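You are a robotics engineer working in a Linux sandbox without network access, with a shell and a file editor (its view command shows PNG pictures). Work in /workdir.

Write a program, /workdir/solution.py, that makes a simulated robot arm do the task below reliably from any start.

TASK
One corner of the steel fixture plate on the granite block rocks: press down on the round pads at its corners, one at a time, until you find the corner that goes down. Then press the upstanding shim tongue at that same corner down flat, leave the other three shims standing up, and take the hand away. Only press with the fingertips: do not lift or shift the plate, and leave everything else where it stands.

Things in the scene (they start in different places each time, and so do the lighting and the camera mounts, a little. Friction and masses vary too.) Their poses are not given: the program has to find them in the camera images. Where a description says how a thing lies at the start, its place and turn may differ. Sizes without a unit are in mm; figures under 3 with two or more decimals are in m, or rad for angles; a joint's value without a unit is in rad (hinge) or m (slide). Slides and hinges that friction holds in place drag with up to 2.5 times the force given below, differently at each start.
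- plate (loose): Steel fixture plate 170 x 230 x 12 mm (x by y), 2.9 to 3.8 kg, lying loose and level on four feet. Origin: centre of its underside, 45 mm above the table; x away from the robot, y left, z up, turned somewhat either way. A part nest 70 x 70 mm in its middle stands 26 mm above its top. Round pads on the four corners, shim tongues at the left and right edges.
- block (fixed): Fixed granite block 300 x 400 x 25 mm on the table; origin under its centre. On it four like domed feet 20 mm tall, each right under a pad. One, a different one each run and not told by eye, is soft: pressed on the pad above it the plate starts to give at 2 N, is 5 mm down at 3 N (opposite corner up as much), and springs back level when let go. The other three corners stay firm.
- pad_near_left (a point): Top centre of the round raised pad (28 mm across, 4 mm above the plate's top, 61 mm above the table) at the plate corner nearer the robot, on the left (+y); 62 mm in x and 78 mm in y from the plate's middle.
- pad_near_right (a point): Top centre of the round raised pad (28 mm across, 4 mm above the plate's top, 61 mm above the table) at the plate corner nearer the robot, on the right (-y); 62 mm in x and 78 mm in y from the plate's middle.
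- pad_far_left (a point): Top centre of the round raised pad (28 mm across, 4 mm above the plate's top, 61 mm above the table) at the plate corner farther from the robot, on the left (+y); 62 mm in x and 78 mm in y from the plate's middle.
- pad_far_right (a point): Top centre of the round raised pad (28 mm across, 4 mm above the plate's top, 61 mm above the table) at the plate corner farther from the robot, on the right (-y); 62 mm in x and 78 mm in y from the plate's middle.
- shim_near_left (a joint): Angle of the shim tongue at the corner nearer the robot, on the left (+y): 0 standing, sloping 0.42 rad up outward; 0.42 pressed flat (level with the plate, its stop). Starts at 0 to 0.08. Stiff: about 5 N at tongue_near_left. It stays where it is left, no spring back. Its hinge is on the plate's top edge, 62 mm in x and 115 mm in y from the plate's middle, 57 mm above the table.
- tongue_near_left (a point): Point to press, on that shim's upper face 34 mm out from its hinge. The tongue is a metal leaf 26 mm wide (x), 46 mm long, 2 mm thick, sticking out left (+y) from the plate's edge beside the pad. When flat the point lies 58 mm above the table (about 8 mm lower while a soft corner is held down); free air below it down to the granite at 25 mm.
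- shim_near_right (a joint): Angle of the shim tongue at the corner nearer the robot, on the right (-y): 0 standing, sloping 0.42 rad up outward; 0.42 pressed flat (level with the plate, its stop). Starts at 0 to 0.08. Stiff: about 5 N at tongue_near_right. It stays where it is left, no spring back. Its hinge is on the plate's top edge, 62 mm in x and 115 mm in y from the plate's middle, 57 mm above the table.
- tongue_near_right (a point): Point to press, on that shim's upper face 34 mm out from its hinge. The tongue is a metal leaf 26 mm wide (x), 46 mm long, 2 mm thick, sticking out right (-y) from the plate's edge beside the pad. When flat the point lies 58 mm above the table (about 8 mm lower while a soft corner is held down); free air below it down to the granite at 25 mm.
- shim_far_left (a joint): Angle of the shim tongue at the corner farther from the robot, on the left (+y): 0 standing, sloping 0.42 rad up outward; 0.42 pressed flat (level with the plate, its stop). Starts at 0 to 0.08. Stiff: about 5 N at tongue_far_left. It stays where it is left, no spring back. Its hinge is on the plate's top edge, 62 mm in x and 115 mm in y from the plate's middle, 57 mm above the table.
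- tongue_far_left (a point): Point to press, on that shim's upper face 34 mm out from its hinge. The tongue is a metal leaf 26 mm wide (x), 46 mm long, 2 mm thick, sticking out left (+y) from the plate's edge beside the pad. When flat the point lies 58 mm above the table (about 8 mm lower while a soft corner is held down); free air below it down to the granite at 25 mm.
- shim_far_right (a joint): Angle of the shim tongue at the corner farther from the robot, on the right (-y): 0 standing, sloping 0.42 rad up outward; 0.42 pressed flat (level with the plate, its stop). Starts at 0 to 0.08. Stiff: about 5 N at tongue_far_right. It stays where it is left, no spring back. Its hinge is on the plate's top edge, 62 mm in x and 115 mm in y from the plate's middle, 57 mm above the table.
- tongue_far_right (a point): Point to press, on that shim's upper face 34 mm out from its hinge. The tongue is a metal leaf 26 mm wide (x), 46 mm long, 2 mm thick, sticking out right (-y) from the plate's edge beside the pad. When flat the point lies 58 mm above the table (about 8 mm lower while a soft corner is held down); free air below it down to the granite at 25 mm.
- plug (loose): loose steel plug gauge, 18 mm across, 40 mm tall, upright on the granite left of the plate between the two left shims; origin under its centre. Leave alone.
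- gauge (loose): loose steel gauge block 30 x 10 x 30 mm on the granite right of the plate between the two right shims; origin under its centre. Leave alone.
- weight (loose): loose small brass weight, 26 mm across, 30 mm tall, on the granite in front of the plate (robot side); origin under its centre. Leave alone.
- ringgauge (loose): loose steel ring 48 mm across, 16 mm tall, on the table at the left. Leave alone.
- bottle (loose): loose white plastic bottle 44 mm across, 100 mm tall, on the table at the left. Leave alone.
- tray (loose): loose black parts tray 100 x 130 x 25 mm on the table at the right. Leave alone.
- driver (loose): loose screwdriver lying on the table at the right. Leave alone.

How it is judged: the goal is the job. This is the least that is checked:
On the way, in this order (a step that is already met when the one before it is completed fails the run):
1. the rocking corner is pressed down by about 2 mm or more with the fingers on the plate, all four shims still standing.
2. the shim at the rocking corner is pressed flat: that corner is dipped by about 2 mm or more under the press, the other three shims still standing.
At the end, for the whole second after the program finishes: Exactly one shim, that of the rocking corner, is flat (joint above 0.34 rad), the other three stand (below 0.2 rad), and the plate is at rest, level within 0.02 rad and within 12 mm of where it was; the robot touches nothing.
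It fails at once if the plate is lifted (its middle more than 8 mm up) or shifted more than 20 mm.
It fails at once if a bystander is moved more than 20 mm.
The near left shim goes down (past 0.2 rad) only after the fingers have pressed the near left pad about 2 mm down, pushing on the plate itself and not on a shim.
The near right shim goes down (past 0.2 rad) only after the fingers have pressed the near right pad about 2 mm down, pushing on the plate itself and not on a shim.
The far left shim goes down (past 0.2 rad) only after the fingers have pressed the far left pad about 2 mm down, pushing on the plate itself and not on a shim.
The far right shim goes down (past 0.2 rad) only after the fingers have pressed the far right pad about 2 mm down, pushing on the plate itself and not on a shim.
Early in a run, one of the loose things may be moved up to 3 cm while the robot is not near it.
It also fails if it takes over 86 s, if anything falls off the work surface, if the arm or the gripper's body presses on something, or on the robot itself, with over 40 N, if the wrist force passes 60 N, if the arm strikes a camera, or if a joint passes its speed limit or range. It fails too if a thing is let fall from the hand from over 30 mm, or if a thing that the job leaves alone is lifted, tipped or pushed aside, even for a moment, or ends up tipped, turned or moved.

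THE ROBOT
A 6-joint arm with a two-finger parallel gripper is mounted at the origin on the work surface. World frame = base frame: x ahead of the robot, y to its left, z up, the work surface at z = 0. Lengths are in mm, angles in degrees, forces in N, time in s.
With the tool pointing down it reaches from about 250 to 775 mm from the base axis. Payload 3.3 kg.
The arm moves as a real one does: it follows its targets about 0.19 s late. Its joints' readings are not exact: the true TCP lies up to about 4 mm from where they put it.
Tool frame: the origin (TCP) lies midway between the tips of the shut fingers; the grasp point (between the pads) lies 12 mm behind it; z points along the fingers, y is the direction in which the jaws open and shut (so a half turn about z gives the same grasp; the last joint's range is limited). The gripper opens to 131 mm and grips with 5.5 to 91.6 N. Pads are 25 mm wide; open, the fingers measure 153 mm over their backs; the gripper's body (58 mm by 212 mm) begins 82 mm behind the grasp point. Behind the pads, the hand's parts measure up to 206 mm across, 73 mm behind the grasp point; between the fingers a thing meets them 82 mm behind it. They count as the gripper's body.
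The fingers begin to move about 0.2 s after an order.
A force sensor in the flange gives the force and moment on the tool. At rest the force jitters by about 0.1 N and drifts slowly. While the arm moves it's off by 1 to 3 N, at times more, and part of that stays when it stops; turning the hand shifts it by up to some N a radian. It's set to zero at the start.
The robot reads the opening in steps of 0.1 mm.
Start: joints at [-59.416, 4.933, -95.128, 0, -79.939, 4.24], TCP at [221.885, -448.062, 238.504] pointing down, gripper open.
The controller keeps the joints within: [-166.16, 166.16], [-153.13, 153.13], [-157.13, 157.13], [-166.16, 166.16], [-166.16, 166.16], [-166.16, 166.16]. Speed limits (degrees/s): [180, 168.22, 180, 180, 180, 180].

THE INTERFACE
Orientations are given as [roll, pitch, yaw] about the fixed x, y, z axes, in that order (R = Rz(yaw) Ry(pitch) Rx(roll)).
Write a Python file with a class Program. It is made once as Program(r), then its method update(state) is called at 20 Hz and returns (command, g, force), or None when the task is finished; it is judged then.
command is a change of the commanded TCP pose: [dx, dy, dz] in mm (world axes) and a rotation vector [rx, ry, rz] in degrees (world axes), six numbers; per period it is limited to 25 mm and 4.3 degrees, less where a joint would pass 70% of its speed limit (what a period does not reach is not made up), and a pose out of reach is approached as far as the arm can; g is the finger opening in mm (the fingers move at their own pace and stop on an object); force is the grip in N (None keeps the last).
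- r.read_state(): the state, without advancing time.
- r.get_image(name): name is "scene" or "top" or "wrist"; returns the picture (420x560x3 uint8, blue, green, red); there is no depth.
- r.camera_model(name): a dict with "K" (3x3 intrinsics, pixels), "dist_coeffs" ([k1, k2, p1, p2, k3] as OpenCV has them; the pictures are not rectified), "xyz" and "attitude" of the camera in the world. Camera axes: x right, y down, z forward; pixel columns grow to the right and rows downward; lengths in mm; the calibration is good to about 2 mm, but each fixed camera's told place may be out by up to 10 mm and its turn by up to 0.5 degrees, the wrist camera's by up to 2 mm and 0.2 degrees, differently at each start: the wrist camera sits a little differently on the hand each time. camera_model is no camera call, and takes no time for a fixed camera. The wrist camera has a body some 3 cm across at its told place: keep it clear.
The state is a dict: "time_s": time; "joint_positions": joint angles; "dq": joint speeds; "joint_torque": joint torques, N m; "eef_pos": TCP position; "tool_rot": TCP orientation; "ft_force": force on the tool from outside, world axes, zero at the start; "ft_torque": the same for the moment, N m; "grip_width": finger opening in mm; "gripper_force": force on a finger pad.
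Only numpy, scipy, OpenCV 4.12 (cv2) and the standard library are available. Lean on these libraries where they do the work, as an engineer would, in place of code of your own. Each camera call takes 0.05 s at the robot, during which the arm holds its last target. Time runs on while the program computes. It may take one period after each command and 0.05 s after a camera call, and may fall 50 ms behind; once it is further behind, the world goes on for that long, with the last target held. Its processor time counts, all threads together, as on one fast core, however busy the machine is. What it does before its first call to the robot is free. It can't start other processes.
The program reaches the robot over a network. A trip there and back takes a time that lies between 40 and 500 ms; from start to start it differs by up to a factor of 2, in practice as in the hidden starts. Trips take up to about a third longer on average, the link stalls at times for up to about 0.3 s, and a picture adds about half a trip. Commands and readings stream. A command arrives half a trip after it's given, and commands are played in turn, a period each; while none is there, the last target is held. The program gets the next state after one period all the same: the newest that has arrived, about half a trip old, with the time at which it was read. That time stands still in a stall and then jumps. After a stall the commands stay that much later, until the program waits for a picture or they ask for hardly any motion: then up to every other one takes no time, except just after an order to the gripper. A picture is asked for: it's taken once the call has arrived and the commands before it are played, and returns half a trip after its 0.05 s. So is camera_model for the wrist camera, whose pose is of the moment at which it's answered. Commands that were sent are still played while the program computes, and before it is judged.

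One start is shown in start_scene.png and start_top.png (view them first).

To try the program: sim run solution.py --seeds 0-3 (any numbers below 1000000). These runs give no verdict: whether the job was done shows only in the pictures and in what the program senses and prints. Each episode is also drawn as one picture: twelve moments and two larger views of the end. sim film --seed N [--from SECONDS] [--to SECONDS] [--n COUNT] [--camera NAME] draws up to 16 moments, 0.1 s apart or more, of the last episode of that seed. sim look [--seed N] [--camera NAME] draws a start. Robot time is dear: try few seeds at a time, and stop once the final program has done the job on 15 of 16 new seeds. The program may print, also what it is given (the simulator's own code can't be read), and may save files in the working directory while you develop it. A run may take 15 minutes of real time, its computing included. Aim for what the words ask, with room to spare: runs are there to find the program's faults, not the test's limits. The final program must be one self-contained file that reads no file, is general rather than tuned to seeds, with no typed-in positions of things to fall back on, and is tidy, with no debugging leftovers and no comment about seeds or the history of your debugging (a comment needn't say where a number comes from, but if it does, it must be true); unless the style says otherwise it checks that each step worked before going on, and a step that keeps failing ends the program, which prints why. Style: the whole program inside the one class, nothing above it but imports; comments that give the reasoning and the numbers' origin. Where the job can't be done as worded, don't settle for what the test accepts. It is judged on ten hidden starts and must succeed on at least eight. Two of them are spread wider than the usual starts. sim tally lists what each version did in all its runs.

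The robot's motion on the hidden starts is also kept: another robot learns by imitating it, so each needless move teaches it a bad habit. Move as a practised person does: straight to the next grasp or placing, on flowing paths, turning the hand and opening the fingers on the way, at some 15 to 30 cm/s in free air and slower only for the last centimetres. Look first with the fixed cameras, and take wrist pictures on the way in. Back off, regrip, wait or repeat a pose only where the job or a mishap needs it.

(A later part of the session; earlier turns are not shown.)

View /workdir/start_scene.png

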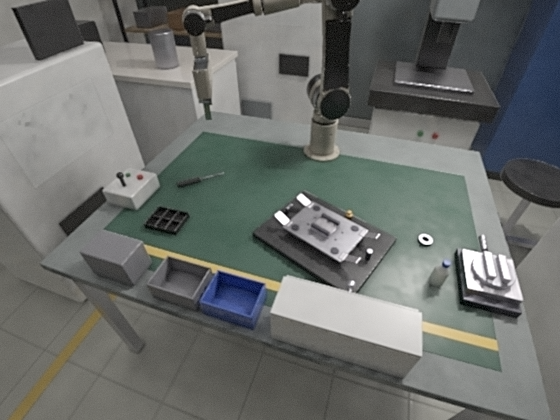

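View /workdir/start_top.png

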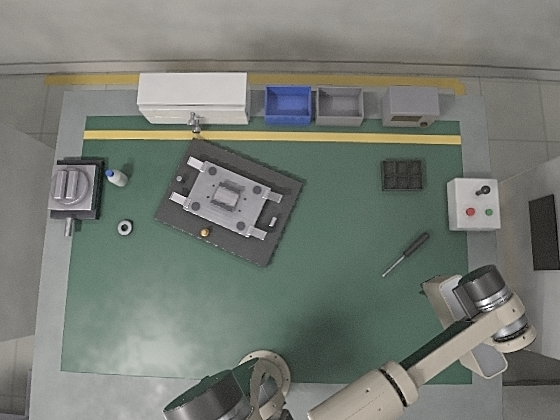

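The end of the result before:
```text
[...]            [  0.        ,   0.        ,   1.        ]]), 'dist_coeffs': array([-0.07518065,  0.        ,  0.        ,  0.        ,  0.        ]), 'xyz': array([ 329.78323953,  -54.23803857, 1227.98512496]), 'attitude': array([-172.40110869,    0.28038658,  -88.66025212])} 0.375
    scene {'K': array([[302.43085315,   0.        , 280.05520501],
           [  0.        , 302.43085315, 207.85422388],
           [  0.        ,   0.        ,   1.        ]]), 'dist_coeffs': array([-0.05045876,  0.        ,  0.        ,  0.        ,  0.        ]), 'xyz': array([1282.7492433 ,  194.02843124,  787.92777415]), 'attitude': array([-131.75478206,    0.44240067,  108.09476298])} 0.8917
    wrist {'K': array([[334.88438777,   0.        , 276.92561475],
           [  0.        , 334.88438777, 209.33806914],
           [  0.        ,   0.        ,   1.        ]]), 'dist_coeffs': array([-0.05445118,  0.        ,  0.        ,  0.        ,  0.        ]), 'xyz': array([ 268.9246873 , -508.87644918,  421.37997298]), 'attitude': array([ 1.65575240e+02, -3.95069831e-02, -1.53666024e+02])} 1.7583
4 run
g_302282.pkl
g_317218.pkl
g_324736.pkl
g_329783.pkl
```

```bash
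cd /workdir; cat > v1.py <<'E'
import numpy as np, cv2, pickle, glob, time
from scipy.spatial.transform import Rotation as Rot
def rect(img,cam,c,yaw,half,res,z=61):
    a=np.arange(-half[0],half[0]+.1,res); b=np.arange(-half[1],half[1]+.1,res)
    R=Rot.from_euler('xyz',cam['attitude'],degrees=True).as_matrix()
    P=Rot.from_euler('z',yaw,degrees=True).as_matrix()
    o=np.r_[c,z]+P@[half[0],half[1],0]
    H=R.T@np.c_[-res*P[:,1],-res*P[:,0],o-cam['xyz']]
    m=cv2.initUndistortRectifyMap(cam['K'],cam['dist_coeffs'],np.linalg.inv(H),np.eye(3),(len(b),len(a)),cv2.CV_32FC1)
    return cv2.remap(img,*m,cv2.INTER_LINEAR)
if __name__=='__main__':
    o=[]
    for f in sorted(glob.glob('data/g_*')):
        d=pickle.load(open(f,'rb'))
        o.append(np.hstack([rect(*d[n],(520,0),0,(330,400),1.5) for n in('top','scene')]))
    cv2.imwrite('m.png',np.vstack(o[:3]))
E
python3 v1.py
```

View /workdir/m.png

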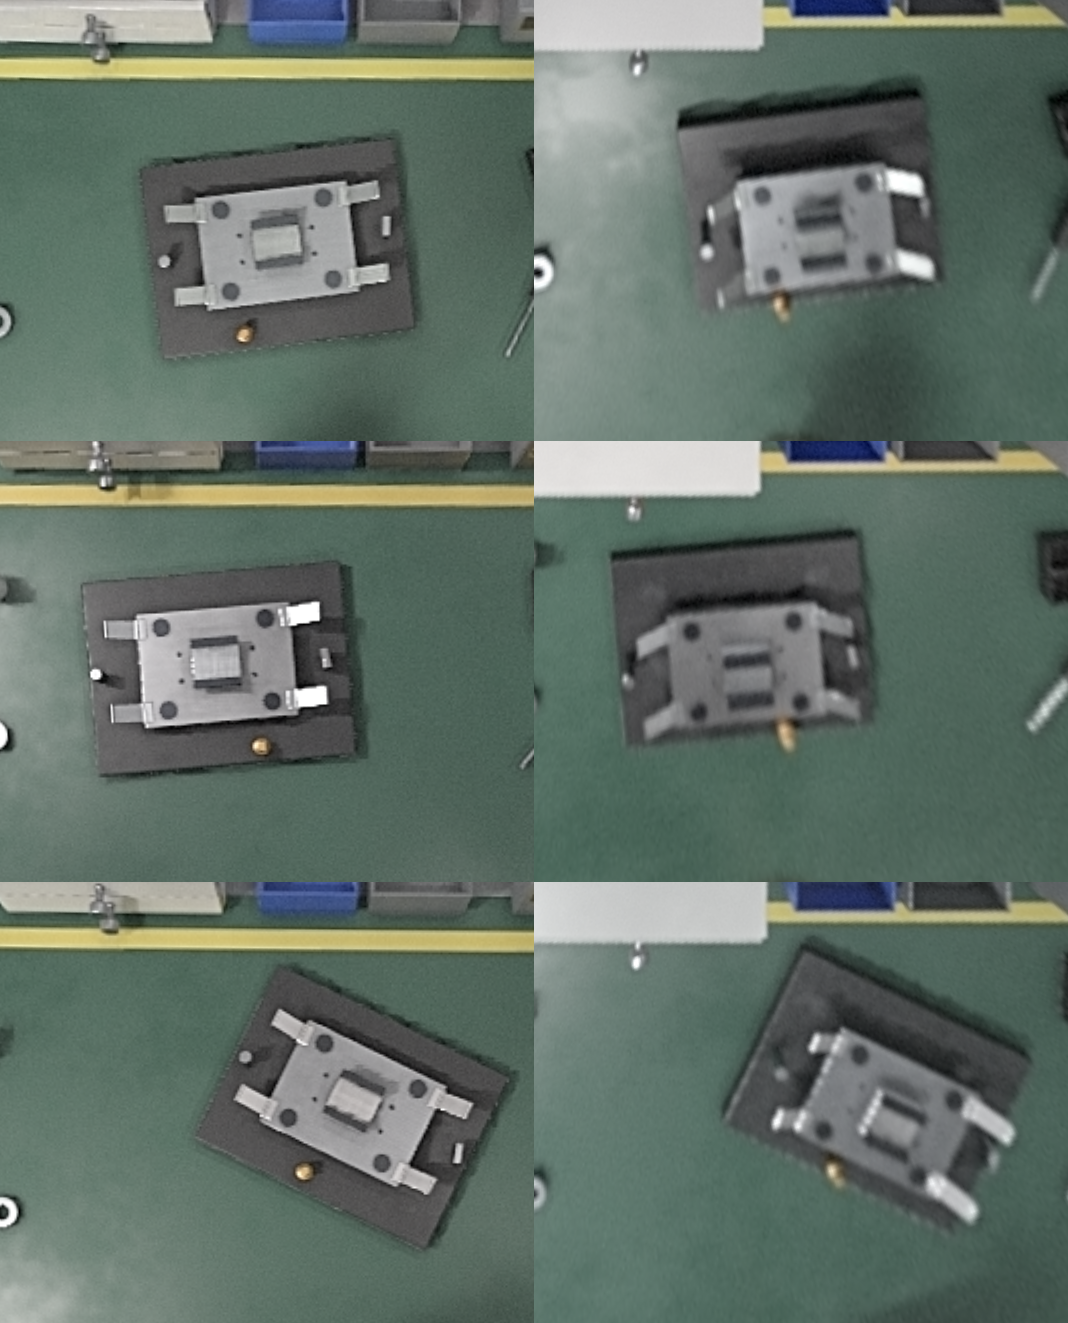

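```bash
cd /workdir; cat > exp.py <<'E'
import itertools, pickle
import cv2
import numpy as np
from scipy.spatial.transform import Rotation as Rot
class Program:
    PADS=np.array([[-62,-78],[62,-78],[62,78],[-62,78.]])
    def __init__(s,r):
        cv2.setNumThreads(1)
        s.r=r; s.job=s.run(); s.log=[]; s.d={}; s.tag=''
    def update(s,st):
        s.st=st
        c=next(s.job,None)
        s.log.append((s.tag,st['time_s'],s.pos.copy(),st['eef_pos'],st['ft_force'],st['ft_torque'],st['joint_torque']))
        if c is None:
            s.d['log']=s.log
            pickle.dump(s.d,open('/workdir/data/e_%d.pkl'%s.id,'wb')); print(s.id)
        return c
    def find(s,img,cam,c,half,res):
        R=Rot.from_euler('xyz',cam['attitude'],degrees=True).as_matrix()
        o=np.r_[np.array(c)-half,61]
        H=R.T@np.c_[[res,0,0],[0,res,0],o-cam['xyz']]
        n=int(2*half/res)
        m=cv2.initUndistortRectifyMap(cam['K'],cam['dist_coeffs'],np.linalg.inv(H),np.eye(3),(n,n),cv2.CV_32FC1)
        g=cv2.remap(cv2.cvtColor(img,cv2.COLOR_BGR2GRAY),*m,cv2.INTER_LINEAR)
        k=int(round(19/res)); rr=np.hypot(*np.mgrid[-k:k+1,-k:k+1])*res
        T=(255*np.clip((rr-14)/res/2+.5,0,1)).astype(np.uint8)
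        S=cv2.matchTemplate(g,T,cv2.TM_CCOEFF_NORMED)
        v,u=np.nonzero((S==cv2.dilate(S,np.ones((k,k))))&(S>.45))
        P=(np.c_[u,v]+k)*res+o[:2]; w=S[v,u]
        z=P[:,0]+1j*P[:,1]; M=s.PADS@[1,1j]; best=(0,)
        for a,b in itertools.permutations(z,2):
            t=(b-a)/(M[2]-M[0])
            if abs(abs(t)-1)>.06 or t.real<0: continue
            D=abs(((a+b)/2+t*M)[:,None]-z); i=D.argmin(1); ok=D.min(1)<7
            sc=(w[i]*ok).sum()
            if sc>best[0]: best=(sc,i)
        q=z[best[1]]; c=q.mean(); t=np.vdot(M,q-c)/np.vdot(M,M)
        print(len(z),w[best[1]],c,abs(t),np.degrees(np.angle(t)),abs(q-c-t*M))
        return np.array([c.real,c.imag]),np.degrees(np.angle(t))
    def step(s,p,yaw=None):
        yaw=s.yaw if yaw is None else yaw
        c=np.r_[p-s.pos,0,0,yaw-s.yaw]; s.pos=np.array(p,float); s.yaw=yaw
        return c,0,40
    def move(s,p,T,yaw=None,arc=0):
        p0=s.pos.copy(); y0=s.yaw; yaw=y0 if yaw is None else yaw
        for u in np.linspace(0,1,int(T*20)+1)[1:]:
            a=u**3*(10-15*u+6*u*u)
            yield s.step(p0+(p-p0)*a+[0,0,arc*np.sin(np.pi*u)**2],y0+(yaw-y0)*a)
    def hold(s,n):
        for i in range(n): yield s.step(s.pos)
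    def W(s,xy,z):
        return np.r_[s.c,z]+Rot.from_euler('z',s.a,degrees=True).apply([*xy,0])
    def shot(s,n):
        im=s.r.get_image('wrist'); st=s.r.read_state(); cam=s.r.camera_model('wrist'); s.d[n]=(im,cam,st,s.r.read_state()); return im,cam
    def run(s):
        r=s.r; s.pos=s.st['eef_pos'].copy(); s.yaw=s.st['tool_rot'][2]
        cam=r.camera_model('top'); s.id=int(cam['xyz'][0]*1000)
        s.c,s.a=s.find(r.get_image('top'),cam,(500,0),400,2)
        yield from s.move(s.W((-62,-78),150),2.4,s.a)
        yield from s.hold(5)
        s.c,s.a=s.find(*s.shot('w0'),s.c,160,.7)
        for i,p in enumerate(s.PADS):
            s.tag='m'
            yield from s.move(s.W(p,70),1.2,s.a,25 if i else 0)
            s.tag='p%d'%i
            yield from s.hold(14)
            f0=s.st['ft_force'][2]
            while s.st['ft_force'][2]-f0<7 and s.pos[2]>48:
                yield s.step(s.pos-[0,0,.2])
            yield from s.hold(14)
            s.shot(s.tag)
            yield from s.move(s.W(p,70),.6)
        yield from s.hold(8)
E
sim run exp.py --seeds 0-1
cat > pl.py <<'E'
import pickle,sys,glob,numpy as np
for f in sorted(glob.glob('data/e_*')):
    L=pickle.load(open(f,'rb'))['log']
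    print(f)
    for l in L[40::3]: print(l[0],'%.2f cmd %.2f z %.2f'%(l[1],l[2][2],l[3][2]),np.round(l[3][:2]-l[2][:2],1),np.round(l[4],1))
E
python3 -c "import matplotlib"; python3 pl.py
```

```text
seed 0: ran (37.02 s)
  peaks (forces smoothed over 0.04 s; joint_speed as a share of its limit): {'wrist_N': 30.22, 'joint_speed': 0.19}
  printed:
    51 [0.9300959 0.8785549 0.9010149 0.9428055] (519-129j) 0.9940266693322608 -25.999018657102255 [0.50221107 0.50221107 0.50221107 0.50221107]
    18 [0.93234617 0.87574047 0.8872884  0.8900152 ] (512.475-131.5j) 0.9805567926976935 -25.963472666258816 [0.59830963 0.39304233 0.56399937 0.7222101 ]
    324736
seed 1: ran (37.36 s)
  peaks (forces smoothed over 0.04 s; joint_speed as a share of its limit): {'wrist_N': 30.22, 'joint_speed': 0.23}
  printed:
    64 [0.96682847 0.94999695 0.96196246 0.96384794] (484-15j) 0.9932556338414275 6.977997237836526 [0.68157518 0.68157518 0.68157518 0.68157518]
    19 [0.9551208  0.93804264 0.93862575 0.86604506] (492.7-28.000000000000014j) 0.979068278352856 6.5625534072904115 [0.54354501 0.54354501 0.54354501 0.54354501]
    302282
seed 0 drawn, picture: /workdir/pics/film_6_0.png
seed 1 drawn, picture: /workdir/pics/film_6_1.png
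2 run
data/e_302282.pkl
 2.34 cmd 152.17 z 177.47 [-51.7 -87.8] [1.6 4.2 0.4]
 2.49 cmd 150.45 z 169.49 [-36.3 -61.9] [ 1.9  4.7 -0. ]
 2.65 cmd 150.01 z 160.30 [-23.4 -35.4] [1.8 4.4 0.5]
 2.78 cmd 150.00 z 155.19 [-14.4 -18.4] [1.4 5.3 0.6]
 2.92 cmd 150.00 z 152.72 [-6.1 -7.6] [ 1.1  4.4 -0. ]
m 3.90 cmd 148.72 z 150.43 [-0.1  0. ] [ 1.   4.9 -0.1]
m 4.05 cmd 141.72 z 150.42 [-0.8  1.1] [ 0.9  4.8 -0.4]
m 4.20 cmd 127.98 z 150.42 [-2.1  3.3] [ 1.1  4.6 -0.3]
m 4.34 cmd 110.00 z 150.08 [-3.5  6.1] [ 0.7  4.8 -0.3]
m 4.50 cmd 92.02 z 147.19 [-2.4  8.5] [1.9 4.3 1.5]
m 4.64 cmd 78.28 z 137.71 [-3.2 10.2] [1.9 4.3 1.4]
m 4.79 cmd 71.28 z 121.55 [-3.8  8.7] [1.5 4.6 0.9]
m 4.95 cmd 70.00 z 102.41 [-2.9  5.3] [ 1.5  3.6 -0.2]
p0 5.10 cmd 70.00 z 86.44 [-1.7  2.5] [ 2.   5.3 -0.1]
p0 5.22 cmd 70.00 z 77.25 [-0.9  1. ] [1.8 5.1 0.1]
p0 5.40 cmd 70.00 z 71.78 [-0.2  0. ] [1.4 4.  0.6]
p0 5.54 cmd 70.00 z 71.09 [ 0.3 -0.2] [1.8 4.6 1. ]
p0 5.68 cmd 69.80 z 70.86 [ 0.3 -0.2] [1.1 4.3 0.7]
p0 5.85 cmd 69.20 z 70.61 [ 0.2 -0.2] [1.1 4.3 0.7]
p0 5.98 cmd 68.60 z 70.50 [ 0.1 -0.2] [0.7 4.2 0.8]
p0 6.15 cmd 68.00 z 70.40 [ 0.1 -0.2] [0.8 4.4 0.8]
p0 6.29 cmd 67.40 z 69.99 [ 0.1 -0.2] [0.6 4.8 0.5]
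p0 6.44 cmd 66.80 z 69.38 [ 0.1 -0.2] [0.8 4.8 0.4]
p0 6.58 cmd 66.20 z 68.82 [ 0.1 -0.2] [1.2 4.5 0.5]
p0 6.75 cmd 65.60 z 68.16 [ 0.1 -0.2] [1.5 4.8 0.6]
p0 6.90 cmd 65.00 z 67.57 [ 0.1 -0.2] [1.5 4.8 0.3]
p0 7.05 cmd 64.40 z 66.97 [ 0.1 -0.2] [2.2 4.3 0.1]
p0 7.20 cmd 63.80 z 66.37 [ 0.1 -0.2] [1.4 4.1 0.5]
p0 7.35 cmd 63.20 z 65.77 [ 0.1 -0.2] [1.2 3.9 0.5]
p0 7.50 cmd 62.60 z 65.17 [ 0.1 -0.2] [1.  4.6 0.9]
p0 7.64 cmd 62.00 z 64.60 [ 0.1 -0.2] [1.3 4.1 0.7]
p0 7.80 cmd 61.40 z 63.97 [ 0.1 -0.2] [1.5 4.3 1.4]
p0 7.95 cmd 60.80 z 63.37 [ 0.1 -0.2] [1.9 4.  0.8]
p0 8.07 cmd 60.20 z 62.87 [ 0.1 -0.2] [1.8 4.4 1.1]
p0 8.25 cmd 59.60 z 62.17 [ 0.1 -0.2] [1.6 4.4 0.8]
p0 8.39 cmd 59.00 z 61.61 [ 0.1 -0.2] [1.6 4.1 0.9]
p0 8.55 cmd 58.40 z 60.97 [ 0.1 -0.2] [1.4 4.6 1.1]
p0 8.70 cmd 57.80 z 60.37 [ 0.1 -0.2] [1.1 4.4 0.8]
p0 8.85 cmd 57.20 z 59.79 [ 0.1 -0.3] [1.4 4.7 0.7]
p0 9.00 cmd 56.60 z 59.19 [ 0.1 -0.3] [1.2 4.5 0.8]
p0 9.15 cmd 56.00 z 58.68 [ 0.1 -0.3] [1.1 4.5 4.8]
p0 9.30 cmd 55.80 z 58.55 [ 0.1 -0.3] [-0.9  4.9 11.3]
p0 9.45 cmd 55.80 z 58.46 [ 0.1 -0.3] [-2.8  5.6 17.7]
p0 9.58 cmd 55.80 z 58.38 [ 0.2 -0.4] [-4.6  6.2 23.6]
p0 9.74 cmd 55.80 z 58.32 [ 0.2 -0.4] [-5.3  7.3 28.4]
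p0 9.89 cmd 55.80 z 58.32 [ 0.2 -0.4] [-5.3  7.2 28.4]
p0 10.84 cmd 57.27 z 58.31 [ 0.2 -0.4] [-5.8  7.1 28.4]
p0 10.98 cmd 62.90 z 58.31 [ 0.2 -0.4] [-5.8  7.3 28.4]
p0 11.15 cmd 68.53 z 58.31 [ 0.2 -0.4] [-5.8  7.3 28.1]
p0 11.29 cmd 70.00 z 58.31 [ 0.2 -0.4] [-5.3  7.1 28.6]
m 11.45 cmd 73.66 z 58.53 [-1.9 -0.6] [1.4 4.8 7.5]
m 11.60 cmd 82.50 z 61.21 [-15.5  -1.3] [ 0.9  4.9 -0.7]
m 11.74 cmd 91.34 z 66.84 [-35.2  -4. ] [ 2.1  4.4 -0.3]
m 11.89 cmd 95.00 z 70.77 [-61.5  -7.5] [ 1.6  4.5 -0.6]
m 12.03 cmd 91.34 z 78.21 [-83.7 -11.5] [ 1.2  3.6 -0.2]
m 12.20 cmd 82.50 z 89.85 [-86.7 -12.5] [0.5 4.9 0.3]
m 12.34 cmd 73.66 z 95.97 [-75.2 -11.3] [ 1.5  3.9 -0.1]
m 12.50 cmd 70.00 z 96.78 [-48.3  -8.3] [0.8 4.7 1.6]
p1 12.65 cmd 70.00 z 90.79 [-23.9  -5.5] [1.7 4.8 1.2]
p1 12.80 cmd 70.00 z 81.57 [-9.7 -3.2] [1.8 4.5 0.1]
p1 12.95 cmd 70.00 z 73.62 [-3.2 -1.5] [1.6 4.6 0.6]
p1 13.10 cmd 70.00 z 71.49 [-1.2 -0.8] [1.3 4.3 0.3]
p1 13.24 cmd 69.80 z 71.36 [-0.3 -0.5] [1.2 4.  0.6]
p1 13.40 cmd 69.20 z 70.91 [-0.  -0.4] [1.3 4.1 0.8]
p1 13.53 cmd 68.60 z 70.64 [-0.  -0.4] [1.5 4.6 0.5]
p1 13.69 cmd 68.00 z 70.47 [ 0.1 -0.4] [1.5 4.6 0.7]
p1 13.85 cmd 67.40 z 70.13 [ 0.2 -0.4] [1.5 4.9 0. ]
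p1 13.98 cmd 66.80 z 69.74 [ 0.5 -0.4] [1.4 4.9 0.5]
p1 14.14 cmd 66.20 z 69.30 [ 0.7 -0.4] [1.  4.7 0.4]
p1 14.30 cmd 65.60 z 68.87 [ 1.  -0.5] [1.4 4.7 0.3]
p1 14.45 cmd 65.00 z 68.43 [ 1.2 -0.4] [0.4 4.7 0.2]
p1 14.60 cmd 64.40 z 68.01 [ 1.5 -0.4] [1.5 4.9 0.2]
p1 14.74 cmd 63.80 z 66.96 [ 0.8 -0.3] [1.3 4.3 0.8]
p1 14.89 cmd 63.20 z 66.00 [ 0.3 -0.2] [ 1.6  4.8 -0.1]
p1 15.05 cmd 62.60 z 65.27 [ 0.2 -0.2] [0.9 4.9 0.2]
p1 15.20 cmd 62.00 z 64.62 [ 0.1 -0.2] [1.6 4.  0.2]
p1 15.35 cmd 61.40 z 64.00 [ 0.1 -0.2] [1.7 4.3 0.4]
p1 15.50 cmd 60.80 z 63.38 [ 0.1 -0.2] [1.8 3.9 0. ]
p1 15.65 cmd 60.20 z 62.78 [ 0.1 -0.2] [ 1.4  4.  -0.2]
p1 15.80 cmd 59.60 z 62.18 [ 0.1 -0.2] [ 1.3  4.4 -0.3]
p1 15.94 cmd 59.00 z 61.61 [ 0.1 -0.2] [1.1 4.3 0.2]
p1 16.09 cmd 58.40 z 61.01 [ 0.1 -0.2] [0.6 3.9 0.2]
p1 16.25 cmd 57.80 z 60.37 [ 0.1 -0.2] [0.8 4.1 0.4]
p1 16.40 cmd 57.20 z 59.78 [ 0.1 -0.2] [1.2 3.9 0.3]
p1 16.52 cmd 56.60 z 59.28 [ 0.1 -0.2] [1.  4.4 0.1]
p1 16.69 cmd 56.00 z 58.61 [ 0.1 -0.2] [1.1 4.2 1. ]
p1 16.84 cmd 55.40 z 58.01 [ 0.1 -0.2] [1.  4.3 0.5]
p1 17.00 cmd 54.80 z 57.55 [ 0.1 -0.2] [0.4 4.3 2.8]
p1 17.14 cmd 54.20 z 57.00 [ 0.2 -0.2] [0.7 3.7 2.6]
p1 17.29 cmd 53.60 z 56.37 [ 0.3 -0.3] [1.1 2.9 2.9]
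p1 17.45 cmd 53.00 z 55.74 [ 0.3 -0.3] [1.6 2.8 3.4]
p1 17.60 cmd 52.40 z 55.16 [ 0.4 -0.3] [2.4 2.  3.6]
p1 17.75 cmd 51.80 z 54.57 [ 0.4 -0.3] [3.  1.9 3.7]
p1 17.89 cmd 51.20 z 54.01 [ 0.5 -0.3] [3.2 2.1 4.3]
p1 18.05 cmd 50.60 z 53.51 [ 0.5 -0.3] [2.9 1.6 7.1]
p1 18.20 cmd 50.60 z 53.35 [ 0.6 -0.3] [ 1.8  1.4 10.5]
p1 18.35 cmd 50.60 z 53.19 [ 0.6 -0.3] [ 0.8  1.2 14.3]
p1 18.48 cmd 50.60 z 53.08 [ 0.6 -0.3] [-0.8  1.3 17.7]
p1 18.64 cmd 50.60 z 53.01 [ 0.7 -0.4] [-1.1  1.4 19.2]
p1 18.80 cmd 50.70 z 53.01 [ 0.7 -0.4] [-1.5  1.2 19. ]
p1 19.76 cmd 54.67 z 53.01 [ 0.7 -0.4] [-1.5  1.5 19.2]
p1 19.90 cmd 63.28 z 53.00 [ 0.7 -0.4] [-1.7  1.5 18.9]
p1 20.06 cmd 69.31 z 53.00 [ 0.7 -0.4] [-1.8  1.7 19.5]
m 20.21 cmd 70.43 z 53.00 [ 0.7 -0.5] [-1.5  1.2 19.2]
m 20.35 cmd 76.25 z 54.36 [-0.  -5.6] [4.5 4.1 2.1]
m 20.50 cmd 85.74 z 60.91 [ -0.6 -23.4] [ 1.4  4.5 -0.4]
m 20.65 cmd 93.33 z 67.66 [  5.2 -53.8] [ 1.6  3.5 -0. ]
m 20.81 cmd 94.57 z 72.30 [  9.3 -87.1] [ 1.5  3.  -0.5]
m 20.94 cmd 88.75 z 80.22 [  13.5 -110.5] [ 1.4  3.6 -0.9]
m 21.09 cmd 79.26 z 90.88 [  15.9 -110.8] [2.1 3.  0.2]
m 21.26 cmd 71.67 z 96.19 [ 12.6 -84.4] [ 1.5  4.8 -0. ]
p2 21.41 cmd 70.00 z 94.63 [  6.7 -51.3] [1.6 4.  0.6]
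p2 21.55 cmd 70.00 z 89.27 [  3.7 -24.5] [1.2 5.5 0.4]
p2 21.70 cmd 70.00 z 81.24 [ 2.3 -7.4] [1.2 4.8 0.6]
p2 21.86 cmd 70.00 z 73.00 [ 0.2 -1.8] [1.  5.  0.6]
p2 22.01 cmd 70.00 z 71.21 [ 0.2 -0.9] [ 1.4  4.  -0.3]
p2 22.16 cmd 69.60 z 70.95 [ 0.3 -0.7] [1.4 4.1 0.1]
p2 22.31 cmd 69.00 z 70.66 [ 0.2 -0.4] [ 1.5  3.9 -0.1]
p2 22.45 cmd 68.40 z 70.52 [ 0.1 -0.3] [1.4 4.  0. ]
p2 22.59 cmd 67.80 z 70.36 [ 0.1 -0.2] [1.3 4.3 0.9]
p2 22.76 cmd 67.20 z 69.77 [ 0.1 -0.2] [1.7 4.  0.6]
p2 22.90 cmd 66.60 z 69.19 [ 0.1 -0.2] [2.  4.6 0.8]
p2 23.06 cmd 66.00 z 68.56 [ 0.1 -0.2] [1.2 5.  0.8]
p2 23.21 cmd 65.40 z 67.97 [ 0.1 -0.2] [1.8 5.  0.7]
p2 23.36 cmd 64.80 z 67.37 [ 0.1 -0.2] [1.5 5.  0.8]
p2 23.50 cmd 64.20 z 66.81 [ 0.1 -0.2] [1.3 4.9 0.8]
p2 23.65 cmd 63.60 z 66.21 [ 0.1 -0.2] [1.4 4.6 0.6]
p2 23.81 cmd 63.00 z 65.57 [ 0.1 -0.2] [2.  4.3 0.6]
p2 23.95 cmd 62.40 z 65.00 [ 0.1 -0.2] [2.1 5.1 0.4]
p2 24.11 cmd 61.80 z 64.37 [ 0.1 -0.2] [ 1.6  4.5 -0.1]
p2 24.26 cmd 61.20 z 63.78 [ 0.1 -0.2] [1.4 4.6 0.5]
p2 24.40 cmd 60.60 z 63.20 [ 0.1 -0.2] [1.6 4.8 0.2]
p2 24.55 cmd 60.00 z 62.61 [ 0.1 -0.2] [ 1.8  4.7 -0. ]
p2 24.70 cmd 59.40 z 62.01 [ 0.1 -0.2] [1.6 5.  0.5]
p2 24.85 cmd 58.80 z 61.41 [ 0.1 -0.2] [2.  4.2 0.7]
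p2 25.01 cmd 58.20 z 60.77 [ 0.1 -0.2] [2.3 4.3 0.4]
p2 25.15 cmd 57.60 z 60.21 [ 0.1 -0.2] [1.8 4.5 0.7]
p2 25.29 cmd 57.00 z 59.64 [ 0.1 -0.2] [2.2 4.9 0.9]
p2 25.44 cmd 56.40 z 59.04 [ 0.1 -0.2] [1.6 4.7 0.9]
p2 25.61 cmd 55.80 z 58.38 [ 0.1 -0.2] [1.8 4.9 0.7]
p2 25.75 cmd 55.20 z 58.09 [ 0.1 -0.2] [0.8 4.9 5.2]
p2 25.91 cmd 55.20 z 57.99 [ 0.1 -0.2] [-1.1  4.7 10.7]
p2 26.06 cmd 55.20 z 57.91 [ 0.2 -0.2] [-2.   4.3 15.7]
p2 26.20 cmd 55.20 z 57.85 [ 0.2 -0.2] [-4.2  4.5 20.3]
p2 26.36 cmd 55.20 z 57.83 [ 0.2 -0.2] [-4.5  4.5 21.3]
p2 26.50 cmd 55.28 z 57.82 [ 0.2 -0.2] [-5.   4.4 21.8]
p2 27.46 cmd 58.31 z 57.82 [ 0.2 -0.2] [-5.1  3.8 22. ]
p2 27.60 cmd 64.87 z 57.82 [ 0.2 -0.2] [-4.8  4.1 21.9]
p2 27.74 cmd 69.47 z 57.82 [ 0.2 -0.2] [-5.   4.  22.4]
m 27.91 cmd 70.43 z 57.82 [ 0.3 -0.2] [-5.   4.2 21.8]
m 28.06 cmd 76.25 z 58.28 [4.2 0.3] [ 2.3  4.6 -0.3]
m 28.20 cmd 85.74 z 61.77 [16.   1.5] [ 1.7  4.9 -0.9]
m 28.35 cmd 93.33 z 67.79 [41.9  4.6] [2.3 4.2 0.1]
m 28.51 cmd 94.57 z 73.45 [70.1  7.8] [ 2.4  4.2 -0.3]
m 28.66 cmd 88.75 z 82.40 [88.7 10.1] [ 2.9  4.3 -0.6]
m 28.80 cmd 79.26 z 90.03 [88.3 10.1] [2.4 5.  0.4]
m 28.96 cmd 71.67 z 95.62 [68.3  7.8] [2.8 4.  0.7]
p3 29.11 cmd 70.00 z 94.06 [40.7  4.5] [ 2.4  4.6 -0.7]
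p3 29.26 cmd 70.00 z 86.95 [18.3  1.9] [0.9 4.6 0. ]
p3 29.40 cmd 70.00 z 78.77 [5.7 0.5] [ 0.9  5.1 -0.8]
p3 29.55 cmd 70.00 z 72.77 [ 1.2 -0.1] [2.  4.8 0.3]
p3 29.71 cmd 70.00 z 71.25 [ 0.7 -0.1] [2.2 4.3 0.6]
p3 29.86 cmd 69.60 z 70.73 [ 0.4 -0.2] [2.  4.3 0.5]
p3 30.01 cmd 69.00 z 70.48 [ 0.2 -0.2] [1.8 4.5 0.6]
p3 30.15 cmd 68.40 z 70.38 [ 0.1 -0.2] [1.3 4.3 0.7]
p3 30.31 cmd 67.80 z 70.27 [ 0.1 -0.2] [1.2 4.3 0.4]
p3 30.45 cmd 67.20 z 70.09 [ 0.2 -0.2] [ 2.   4.9 -0. ]
p3 30.61 cmd 66.60 z 69.87 [ 0.4 -0.1] [1.7 5.3 0.6]
p3 30.76 cmd 66.00 z 69.66 [ 0.6 -0.1] [ 2.   4.9 -0. ]
p3 30.91 cmd 65.40 z 69.20 [ 0.7 -0.1] [2.3 4.7 0.3]
p3 31.04 cmd 64.80 z 68.03 [ 0.4 -0.2] [1.4 4.2 0.1]
p3 31.21 cmd 64.20 z 66.92 [ 0.1 -0.2] [1.5 4.9 0.2]
p3 31.36 cmd 63.60 z 66.23 [ 0.1 -0.2] [1.4 3.9 0.4]
p3 31.51 cmd 63.00 z 65.60 [ 0.1 -0.2] [1.2 4.  0.5]
p3 31.66 cmd 62.40 z 64.99 [ 0.1 -0.2] [1.2 4.1 0.3]
p3 31.81 cmd 61.80 z 64.38 [ 0.1 -0.2] [ 0.9  4.5 -0. ]
p3 31.96 cmd 61.20 z 63.78 [ 0.1 -0.2] [1.2 4.9 0.5]
p3 32.11 cmd 60.60 z 63.18 [ 0.1 -0.2] [1.2 4.5 0.5]
p3 32.24 cmd 60.00 z 62.64 [ 0.1 -0.2] [1.3 4.  0.5]
p3 32.40 cmd 59.40 z 62.01 [ 0.1 -0.2] [1.2 4.4 0.4]
p3 32.56 cmd 58.80 z 61.37 [ 0.1 -0.2] [1.1 4.5 0.3]
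p3 32.71 cmd 58.20 z 60.78 [ 0.1 -0.2] [0.7 4.6 0.9]
p3 32.86 cmd 57.60 z 60.18 [ 0.1 -0.2] [1.  4.  0.8]
p3 33.01 cmd 57.00 z 59.57 [ 0.1 -0.2] [0.9 4.5 0.8]
p3 33.14 cmd 56.40 z 59.09 [ 0.1 -0.2] [0.1 4.4 3.2]
p3 33.31 cmd 56.20 z 58.89 [ 0.1 -0.2] [-1.8  4.6 11.3]
p3 33.46 cmd 56.20 z 58.78 [ 0.1 -0.2] [-4.2  5.4 17.9]
p3 33.61 cmd 56.20 z 58.68 [ 0.1 -0.2] [-6.7  6.  25.5]
p3 33.76 cmd 56.20 z 58.62 [ 0.1 -0.2] [-7.1  4.3 28.6]
p3 33.90 cmd 56.20 z 58.60 [ 0.1 -0.2] [-7.3  4.4 29.5]
p3 34.85 cmd 57.63 z 58.60 [ 0.1 -0.2] [-7.5  4.3 29.6]
p3 35.00 cmd 63.10 z 58.60 [ 0.1 -0.1] [-7.3  3.9 29.7]
p3 35.16 cmd 68.57 z 58.60 [ 0.1 -0.1] [-7.5  4.2 29.7]
p3 35.30 cmd 70.00 z 58.60 [ 0.1 -0.2] [-7.6  4.5 29.7]
p3 35.46 cmd 70.00 z 58.86 [ 0.1 -0.2] [0.9 3.7 7.9]
p3 35.61 cmd 70.00 z 61.46 [-2.7 -0.7] [ 1.4  3.9 -0.5]
p3 35.75 cmd 70.00 z 66.85 [-1.3 -0.4] [1.4 4.1 0.3]
data/e_324736.pkl
 2.31 cmd 152.17 z 174.53 [-43.1 -59. ] [-2.6  0.4  0.6]
 2.46 cmd 150.45 z 166.65 [-29.3 -40.2] [-3.  -0.  -0.6]
 2.61 cmd 150.01 z 159.60 [-17.7 -22.4] [-3.1 -0.5 -0.3]
 2.75 cmd 150.00 z 153.58 [-10.2 -10.1] [-4.1  0.1 -0.7]
 2.90 cmd 150.00 z 151.24 [-3.7 -3.5] [-3.1 -0.6 -0.2]
m 3.73 cmd 148.72 z 150.42 [ 0.2 -0.2] [-4.  -0.5 -0.6]
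m 3.88 cmd 141.72 z 150.42 [0.8 0.1] [-4.1 -0.8 -0.4]
m 4.02 cmd 127.98 z 150.41 [1.9 0.5] [-4.5 -0.5 -0.5]
m 4.18 cmd 110.00 z 149.90 [4.5 0.7] [-4.3 -0.5 -0.5]
m 4.32 cmd 92.02 z 146.09 [7.4 0.9] [-3.8 -0.   0.3]
m 4.47 cmd 78.28 z 131.86 [6.  2.1] [-3.5  0.4  0.1]
m 4.63 cmd 71.28 z 113.43 [4.4 2.5] [-3.7  0.1  0. ]
m 4.78 cmd 70.00 z 96.66 [2.6 1.5] [-4.2 -1.2  0.1]
p0 4.92 cmd 70.00 z 82.31 [0.9 0.6] [-3.7  0.  -0.4]
p0 5.08 cmd 70.00 z 73.90 [0.2 0.1] [-3.8 -0.5 -0.2]
p0 5.23 cmd 70.00 z 71.36 [ 0.2 -0.2] [-4.1 -0.8  0.7]
p0 5.38 cmd 70.00 z 70.96 [ 0.4 -0.3] [-4.1 -0.2  0.3]
p0 5.53 cmd 69.80 z 70.70 [ 0.3 -0.2] [-3.9 -0.8 -0.1]
p0 5.68 cmd 69.20 z 70.53 [ 0.2 -0.2] [-3.8 -0.7  0.4]
p0 5.82 cmd 68.60 z 70.47 [ 0.1 -0.2] [-3.6 -0.3  0.2]
p0 5.97 cmd 68.00 z 70.31 [ 0.1 -0.2] [-3.9 -0.6  0.4]
p0 6.12 cmd 67.40 z 69.78 [ 0.1 -0.2] [-3.9 -0.2 -0.2]
p0 6.28 cmd 66.80 z 69.18 [ 0.1 -0.2] [-3.7 -0.3 -0.1]
p0 6.43 cmd 66.20 z 68.55 [ 0.1 -0.2] [-3.7 -0.4  0.1]
p0 6.58 cmd 65.60 z 67.96 [ 0.1 -0.2] [-3.6 -0.1  0.3]
p0 6.72 cmd 65.00 z 67.40 [ 0.1 -0.2] [-3.4 -0.1  0.2]
p0 6.88 cmd 64.40 z 66.76 [ 0.1 -0.2] [-4.1  0.3 -0.1]
p0 7.02 cmd 63.80 z 66.23 [ 0.1 -0.2] [-4.3  0.  -0.1]
p0 7.17 cmd 63.20 z 65.60 [ 0.1 -0.2] [-4.4  0.4 -0. ]
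p0 7.33 cmd 62.60 z 65.00 [ 0.1 -0.2] [-3.6 -0.   0.1]
p0 7.48 cmd 62.00 z 64.37 [ 0.1 -0.2] [-3.3 -0.2 -0.3]
p0 7.63 cmd 61.40 z 63.76 [ 0.1 -0.2] [-3.3 -0.1  0. ]
p0 7.78 cmd 60.80 z 63.16 [ 0.1 -0.2] [-3.   0.4 -0.8]
p0 7.92 cmd 60.20 z 62.60 [ 0.1 -0.2] [-3.1  0.1  0. ]
p0 8.08 cmd 59.60 z 61.97 [ 0.1 -0.2] [-2.9  0.1  0. ]
p0 8.23 cmd 59.00 z 61.37 [ 0.1 -0.2] [-3.3 -0.1  0.5]
p0 8.38 cmd 58.40 z 60.80 [ 0.1 -0.2] [-3.6 -0.4 -0.1]
p0 8.53 cmd 57.80 z 60.16 [ 0.1 -0.2] [-3.7  0.   0.5]
p0 8.68 cmd 57.20 z 59.60 [ 0.1 -0.2] [-3.9 -0.4  0.1]
p0 8.83 cmd 56.60 z 58.98 [ 0.1 -0.3] [-4.  -0.3  1.1]
p0 8.97 cmd 56.20 z 58.76 [ 0.1 -0.3] [-5.6 -0.3  7.4]
p0 9.11 cmd 56.20 z 58.65 [ 0.1 -0.3] [-7.4  1.2 12.8]
p0 9.28 cmd 56.20 z 58.54 [ 0.1 -0.3] [-9.2  2.4 20.5]
p0 9.43 cmd 56.20 z 58.48 [ 0.1 -0.4] [-9.8  2.9 23.7]
p0 9.58 cmd 56.20 z 58.47 [ 0.1 -0.4] [-10.3   3.2  24.2]
p0 10.40 cmd 56.69 z 58.46 [ 0.1 -0.4] [-10.4   3.3  24.3]
p0 10.54 cmd 60.98 z 58.47 [ 0.1 -0.4] [-10.2   3.4  24.4]
p0 10.71 cmd 67.10 z 58.47 [ 0.1 -0.4] [-10.5   3.2  24.1]
p0 10.85 cmd 69.93 z 58.46 [ 0.1 -0.4] [-10.4   3.4  24.3]
m 11.01 cmd 71.67 z 58.63 [-0.5 -0.1] [-4.4  0.8 10. ]
m 11.14 cmd 79.26 z 60.55 [-9.4  3.9] [-5.2 -0.6 -0.4]
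m 11.29 cmd 88.75 z 66.30 [-24.9  11.5] [-4.7 -0.7 -0.8]
m 11.45 cmd 94.57 z 70.71 [-47.   22.5] [-4.4 -0.2 -1.4]
m 11.60 cmd 93.33 z 79.09 [-66.8  32.2] [-5.5 -0.1 -0.2]
m 11.75 cmd 85.74 z 89.41 [-73.6  35.8] [-4.6 -0.9 -0.1]
m 11.91 cmd 76.25 z 96.27 [-64.1  31.2] [-3.9 -0.   0.6]
m 12.06 cmd 70.43 z 96.83 [-43.2  21. ] [-3.7  0.7 -0.3]
p1 12.20 cmd 70.00 z 91.28 [-22.3  10.8] [-3.6 -0.5  1.1]
p1 12.36 cmd 70.00 z 81.64 [-8.1  3.5] [-3.1 -0.3 -0.2]
p1 12.50 cmd 70.00 z 74.02 [-3.  1.] [-2.7 -0.1 -0. ]
p1 12.65 cmd 70.00 z 71.57 [-1.2  0.2] [-3.7  0.   0.1]
p1 12.80 cmd 70.00 z 71.41 [-0.3 -0.2] [-3.6  0.5  0.2]
p1 12.96 cmd 69.40 z 70.92 [-0.1 -0.3] [-3.5 -0.3  0.3]
p1 13.11 cmd 68.80 z 70.62 [-0.  -0.3] [-3.4 -0.1  0. ]
p1 13.25 cmd 68.20 z 70.47 [ 0.  -0.3] [-3.7 -0.4  0.3]
p1 13.40 cmd 67.60 z 70.14 [ 0.2 -0.4] [-4.4 -0.4  0.3]
p1 13.55 cmd 67.00 z 69.71 [ 0.4 -0.5] [-4.4  0.   0.2]
p1 13.71 cmd 66.40 z 69.27 [ 0.7 -0.6] [-4.1 -0.6  0.2]
p1 13.86 cmd 65.80 z 68.86 [ 0.9 -0.7] [-4.3 -0.5  0.1]
p1 13.99 cmd 65.20 z 68.50 [ 1.1 -0.7] [-4.4 -0.2  0.6]
p1 14.15 cmd 64.60 z 68.05 [ 1.4 -0.7] [-4.4  0.5  0.3]
p1 14.30 cmd 64.00 z 66.97 [ 0.8 -0.5] [-4.2 -0.   0.2]
p1 14.45 cmd 63.40 z 65.99 [ 0.3 -0.3] [-4.2 -0.7  0.2]
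p1 14.60 cmd 62.80 z 65.30 [ 0.2 -0.3] [-3.9 -0.3  0.2]
p1 14.75 cmd 62.20 z 64.65 [ 0.1 -0.2] [-4.2 -0.7 -0.2]
p1 14.91 cmd 61.60 z 63.99 [ 0.1 -0.2] [-3.9 -0.6 -0.2]
p1 15.05 cmd 61.00 z 63.41 [ 0.1 -0.2] [-3.8 -0.8  0.4]
p1 15.21 cmd 60.40 z 62.77 [ 0.1 -0.2] [-4.2 -0.8  0.2]
p1 15.36 cmd 59.80 z 62.17 [ 0.1 -0.2] [-3.9 -0.9  0.1]
p1 15.51 cmd 59.20 z 61.57 [ 0.1 -0.2] [-4.3 -0.9 -0.1]
p1 15.65 cmd 58.60 z 61.00 [ 0.1 -0.2] [-3.3 -1.1 -0.1]
p1 15.79 cmd 58.00 z 60.43 [ 0.1 -0.2] [-3.2 -0.1 -0.3]
p1 15.96 cmd 57.40 z 59.77 [ 0.1 -0.2] [-3.9 -0.  -0. ]
p1 16.11 cmd 56.80 z 59.17 [ 0.1 -0.2] [-4.  -0.1 -0.2]
p1 16.23 cmd 56.20 z 58.67 [ 0.1 -0.2] [-3.8  0.2  0.2]
p1 16.40 cmd 55.60 z 58.01 [ 0.1 -0.2] [-4.7 -0.3  1. ]
p1 16.56 cmd 55.00 z 57.87 [ 0.1 -0.2] [-5.9  0.7  6.7]
p1 16.68 cmd 55.00 z 57.81 [ 0.1 -0.2] [-7.   1.7  9.9]
p1 16.85 cmd 55.00 z 57.74 [ 0.2 -0.2] [-8.2  2.6 14.7]
p1 17.01 cmd 55.00 z 57.68 [ 0.2 -0.2] [-9.1  2.9 18.9]
p1 17.14 cmd 55.00 z 57.66 [ 0.2 -0.2] [-9.6  3.4 20. ]
p1 17.31 cmd 55.08 z 57.66 [ 0.2 -0.3] [-10.1   3.2  20. ]
p1 18.12 cmd 58.15 z 57.66 [ 0.2 -0.3] [-9.9  3.4 20.3]
p1 18.28 cmd 64.80 z 57.65 [ 0.2 -0.2] [-9.6  3.3 19.8]
p1 18.42 cmd 69.47 z 57.66 [ 0.2 -0.2] [-9.9  3.2 19.9]
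m 18.58 cmd 70.43 z 57.66 [ 0.1 -0.3] [-9.9  3.  20.2]
m 18.73 cmd 76.25 z 58.42 [-3.2 -4.9] [-4.2 -0.3 -0.6]
m 18.88 cmd 85.74 z 63.48 [-12.6 -20.7] [-3.7 -0.6 -0.8]
m 19.02 cmd 93.33 z 68.98 [-24.1 -48.6] [-3.6 -0.8 -0.8]
m 19.17 cmd 94.57 z 73.93 [-39.1 -79.6] [-4.4 -0.8 -0.8]
m 19.32 cmd 88.75 z 83.29 [-46.  -95.3] [-4.5 -1.9 -0.8]
m 19.48 cmd 79.26 z 92.24 [-42.4 -89.3] [-4.7 -1.2 -0.6]
m 19.62 cmd 71.67 z 98.32 [-31.1 -69. ] [-4.1 -0.1  0.5]
p2 19.76 cmd 70.00 z 96.15 [-18.4 -42.8] [-3.9 -0.8  0. ]
p2 19.92 cmd 70.00 z 86.72 [ -8.4 -17.4] [-3.6 -0.6  0.4]
p2 20.07 cmd 70.00 z 75.59 [-2.7 -4.6] [-3.2  0.7 -0.7]
p2 20.23 cmd 70.00 z 71.29 [-1.1 -1.3] [-4.  -0.9 -0.6]
p2 20.38 cmd 70.00 z 71.10 [-0.2 -0.9] [-4.  -1.3 -0.2]
p2 20.52 cmd 69.60 z 70.90 [ 0.  -0.6] [-3.8 -1.1 -0.2]
p2 20.68 cmd 69.00 z 70.60 [ 0.  -0.4] [-3.4 -0.9 -0.4]
p2 20.83 cmd 68.40 z 70.48 [ 0.1 -0.3] [-3.7 -1.   0.5]
p2 20.97 cmd 67.80 z 70.27 [ 0.2 -0.2] [-3.7 -0.8 -0.4]
p2 21.13 cmd 67.20 z 69.83 [ 0.4 -0.2] [-3.8 -0.6 -0.3]
p2 21.28 cmd 66.60 z 69.41 [ 0.7 -0.2] [-4.   0.1  0.4]
p2 21.43 cmd 66.00 z 69.01 [ 0.9 -0.3] [-4.  -0.2  0.1]
p2 21.58 cmd 65.40 z 68.60 [ 1.2 -0.3] [-4.  -0.  -0.3]
p2 21.73 cmd 64.80 z 68.19 [ 1.4 -0.3] [-3.8  0.1 -0.5]
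p2 21.87 cmd 64.20 z 67.38 [ 1.  -0.3] [-3.6 -0.2  0.7]
p2 22.01 cmd 63.60 z 66.33 [ 0.4 -0.2] [-4.   0.1  0.3]
p2 22.18 cmd 63.00 z 65.48 [ 0.2 -0.2] [-3.9 -0.1 -0.1]
p2 22.32 cmd 62.40 z 64.86 [ 0.1 -0.2] [-3.8 -0.   0. ]
p2 22.48 cmd 61.80 z 64.20 [ 0.1 -0.2] [-3.8 -0.3  0.3]
p2 22.62 cmd 61.20 z 63.61 [ 0.1 -0.2] [-3.6 -0.4  0. ]
p2 22.77 cmd 60.60 z 63.01 [ 0.1 -0.2] [-3.5 -0.4 -0.4]
p2 22.91 cmd 60.00 z 62.47 [ 0.1 -0.2] [-3.9  0.4  0.1]
p2 23.08 cmd 59.40 z 61.77 [ 0.1 -0.2] [-3.8 -0.6  0.2]
p2 23.23 cmd 58.80 z 61.20 [ 0.1 -0.2] [-4.3  0.2  0.3]
p2 23.38 cmd 58.20 z 60.60 [ 0.1 -0.2] [-4.  0. -0.]
p2 23.52 cmd 57.60 z 60.01 [ 0.1 -0.2] [-4.  -0.   0.5]
p2 23.68 cmd 57.00 z 59.40 [ 0.1 -0.2] [-4.3 -1.   0.5]
p2 23.82 cmd 56.40 z 58.83 [ 0.1 -0.2] [-4.  -0.7 -0.1]
p2 23.98 cmd 55.80 z 58.17 [ 0.1 -0.2] [-4.1 -0.5 -0.1]
p2 24.06 cmd 55.20 z 57.87 [ 0.1 -0.2] [-3.8 -0.6 -0.7]
p2 24.06 cmd 54.60 z 57.87 [ 0.1 -0.2] [-3.8 -0.6 -0.7]
p2 24.43 cmd 54.00 z 56.71 [ 0.2 -0.2] [-3.2 -0.3  2.2]
p2 24.57 cmd 53.40 z 56.52 [ 0.2 -0.2] [-3.5  0.3  2.2]
p2 24.73 cmd 52.80 z 56.03 [ 0.3 -0.2] [-4.1  0.7  2.8]
p2 24.88 cmd 52.20 z 55.45 [ 0.4 -0.2] [-3.1  1.4  3.1]
p2 25.03 cmd 51.60 z 54.88 [ 0.4 -0.2] [-2.3  1.5  3. ]
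p2 25.18 cmd 51.00 z 54.31 [ 0.5 -0.2] [-1.9  1.5  2.9]
p2 25.33 cmd 50.40 z 53.72 [ 0.5 -0.1] [-1.4  0.6  3. ]
p2 25.48 cmd 49.80 z 53.28 [ 0.6 -0.1] [-0.7  1.1  6.2]
p2 25.63 cmd 49.80 z 53.14 [ 0.6 -0.1] [-2.3  0.9  9.9]
p2 25.78 cmd 49.80 z 53.01 [ 0.7 -0.1] [-3.3  1.7 13.7]
p2 25.93 cmd 49.80 z 52.88 [ 0.7 -0.1] [-4.6  1.4 17.5]
p2 26.08 cmd 49.80 z 52.77 [ 0.7 -0.1] [-6.1  2.3 20.8]
p2 26.21 cmd 49.90 z 52.75 [ 0.7 -0.1] [-6.3  2.1 21.5]
p2 26.92 cmd 54.04 z 52.74 [ 0.7 -0.2] [-6.5  2.1 21.7]
p2 27.21 cmd 63.00 z 52.74 [ 0.7 -0.1] [-7.   2.1 21.6]
p2 27.36 cmd 69.28 z 52.73 [ 0.7 -0.1] [-6.7  2.2 21.7]
m 27.51 cmd 70.43 z 52.73 [ 0.8 -0.2] [-6.2  2.6 22. ]
m 27.65 cmd 76.25 z 53.88 [ 3.5 -2. ] [-1.9 -0.8  1.6]
m 27.80 cmd 85.74 z 60.03 [13.5 -8.1] [-4.5 -0.3 -0.2]
m 27.96 cmd 93.33 z 67.94 [ 37.3 -18.8] [-4.  -0.9 -0.7]
m 28.11 cmd 94.57 z 76.11 [ 62.7 -30.2] [-3.  -0.7 -0.5]
m 28.25 cmd 88.75 z 84.43 [ 76.  -36.5] [-3.  -0.9 -0.8]
m 28.41 cmd 79.26 z 92.56 [ 70.6 -34.3] [-3.5 -1.3  0.2]
m 28.42 cmd 71.67 z 92.90 [ 75.9 -36.9] [-4.3 -0.6  0.8]
p3 28.71 cmd 70.00 z 93.03 [ 30.4 -15.5] [-4.7  0.6 -0.4]
p3 28.84 cmd 70.00 z 91.33 [ 24.9 -12.4] [-4.3  0.4 -0.6]
p3 29.01 cmd 70.00 z 85.93 [18.3 -8.8] [-2.5 -0.2  0.9]
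p3 29.16 cmd 70.00 z 77.60 [ 5.6 -3.4] [-3.4 -1.1  0.3]
p3 29.31 cmd 70.00 z 72.41 [ 1.  -0.8] [-4.  -0.3  0.1]
p3 29.45 cmd 69.60 z 71.01 [ 0.6 -0.4] [-3.9 -0.2 -0.2]
p3 29.61 cmd 69.00 z 70.57 [ 0.4 -0.3] [-3.6 -0.2 -0.5]
p3 29.74 cmd 68.40 z 70.37 [ 0.2 -0.3] [-3.2 -0.1 -0.3]
p3 29.91 cmd 67.80 z 70.17 [ 0.2 -0.2] [-3.6  0.1 -0.6]
p3 30.05 cmd 67.20 z 69.96 [ 0.3 -0.2] [-3.5  0.1 -0.2]
p3 30.15 cmd 66.60 z 69.82 [ 0.4 -0.2] [-3.8 -0.5  0.2]
p3 30.36 cmd 66.00 z 69.55 [ 0.6 -0.2] [-3.6 -0.5 -0.1]
p3 30.51 cmd 65.40 z 69.41 [ 0.7 -0.2] [-3.5 -0.3 -0.3]
p3 30.65 cmd 64.80 z 68.73 [ 0.6 -0.2] [-3.3 -0.1  0.2]
p3 30.80 cmd 64.20 z 67.49 [ 0.2 -0.2] [-3.7 -0.3  0.2]
p3 30.95 cmd 63.60 z 66.66 [ 0.1 -0.2] [-4.1 -0.4  1.1]
p3 31.10 cmd 63.00 z 66.01 [ 0.1 -0.2] [-4.  -0.3  1. ]
p3 31.25 cmd 62.40 z 65.39 [ 0.1 -0.2] [-3.1 -0.4 -0.2]
p3 31.40 cmd 61.80 z 64.78 [ 0.1 -0.2] [-3.4 -0.4  0.3]
p3 31.56 cmd 61.20 z 64.14 [ 0.1 -0.2] [-3.8 -0.4  0.5]
p3 31.71 cmd 60.60 z 63.54 [ 0.1 -0.2] [-3.9 -0.3  0.1]
p3 31.85 cmd 60.00 z 62.97 [ 0.1 -0.2] [-3.7  0.1  0.7]
p3 32.01 cmd 59.40 z 62.34 [ 0.1 -0.2] [-3.8 -0.2  0.5]
p3 32.16 cmd 58.80 z 61.74 [ 0.1 -0.2] [-3.7 -0.2  0.9]
p3 32.29 cmd 58.20 z 61.20 [ 0.1 -0.2] [-3.7 -0.3  0.4]
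p3 32.46 cmd 57.60 z 60.53 [ 0.1 -0.2] [-3.9  0.   0.3]
p3 32.59 cmd 57.00 z 60.00 [ 0.1 -0.2] [-4.  -0.9  0.3]
p3 32.76 cmd 56.40 z 59.34 [ 0.1 -0.2] [-4.  -0.6  1. ]
p3 32.90 cmd 55.80 z 58.77 [ 0.1 -0.2] [-4.6 -0.3  0.9]
p3 33.05 cmd 55.20 z 58.40 [ 0.1 -0.2] [-5.5  0.1  6.9]
p3 33.21 cmd 55.20 z 58.31 [ 0.1 -0.2] [-7.2  0.9 12.7]
p3 33.36 cmd 55.20 z 58.22 [ 0.2 -0.2] [-8.8  1.2 18.5]
p3 33.51 cmd 55.20 z 58.15 [ 0.2 -0.2] [-10.8   2.2  24.9]
p3 33.66 cmd 55.20 z 58.08 [ 0.2 -0.2] [-12.3   2.3  28.5]
p3 33.80 cmd 55.28 z 58.07 [ 0.2 -0.2] [-12.2   2.6  29.3]
p3 34.62 cmd 58.31 z 58.07 [ 0.2 -0.2] [-12.4   2.7  29.5]
p3 34.77 cmd 64.87 z 58.07 [ 0.2 -0.2] [-12.6   2.7  29.5]
p3 34.92 cmd 69.47 z 58.07 [ 0.2 -0.2] [-12.4   2.6  29.7]
p3 35.07 cmd 70.00 z 58.08 [ 0.2 -0.2] [-10.9   2.4  27.3]
p3 35.21 cmd 70.00 z 59.24 [-1.2 -0.2] [-3.9 -0.1 -0.3]
p3 35.36 cmd 70.00 z 64.49 [-2.3 -0.2] [-3.9 -0.7 -0.1]
Traceback (most recent call last):
  File "<string>", line 1, in <module>
    import matplotlib
ModuleNotFoundError: No module named 'matplotlib'
```

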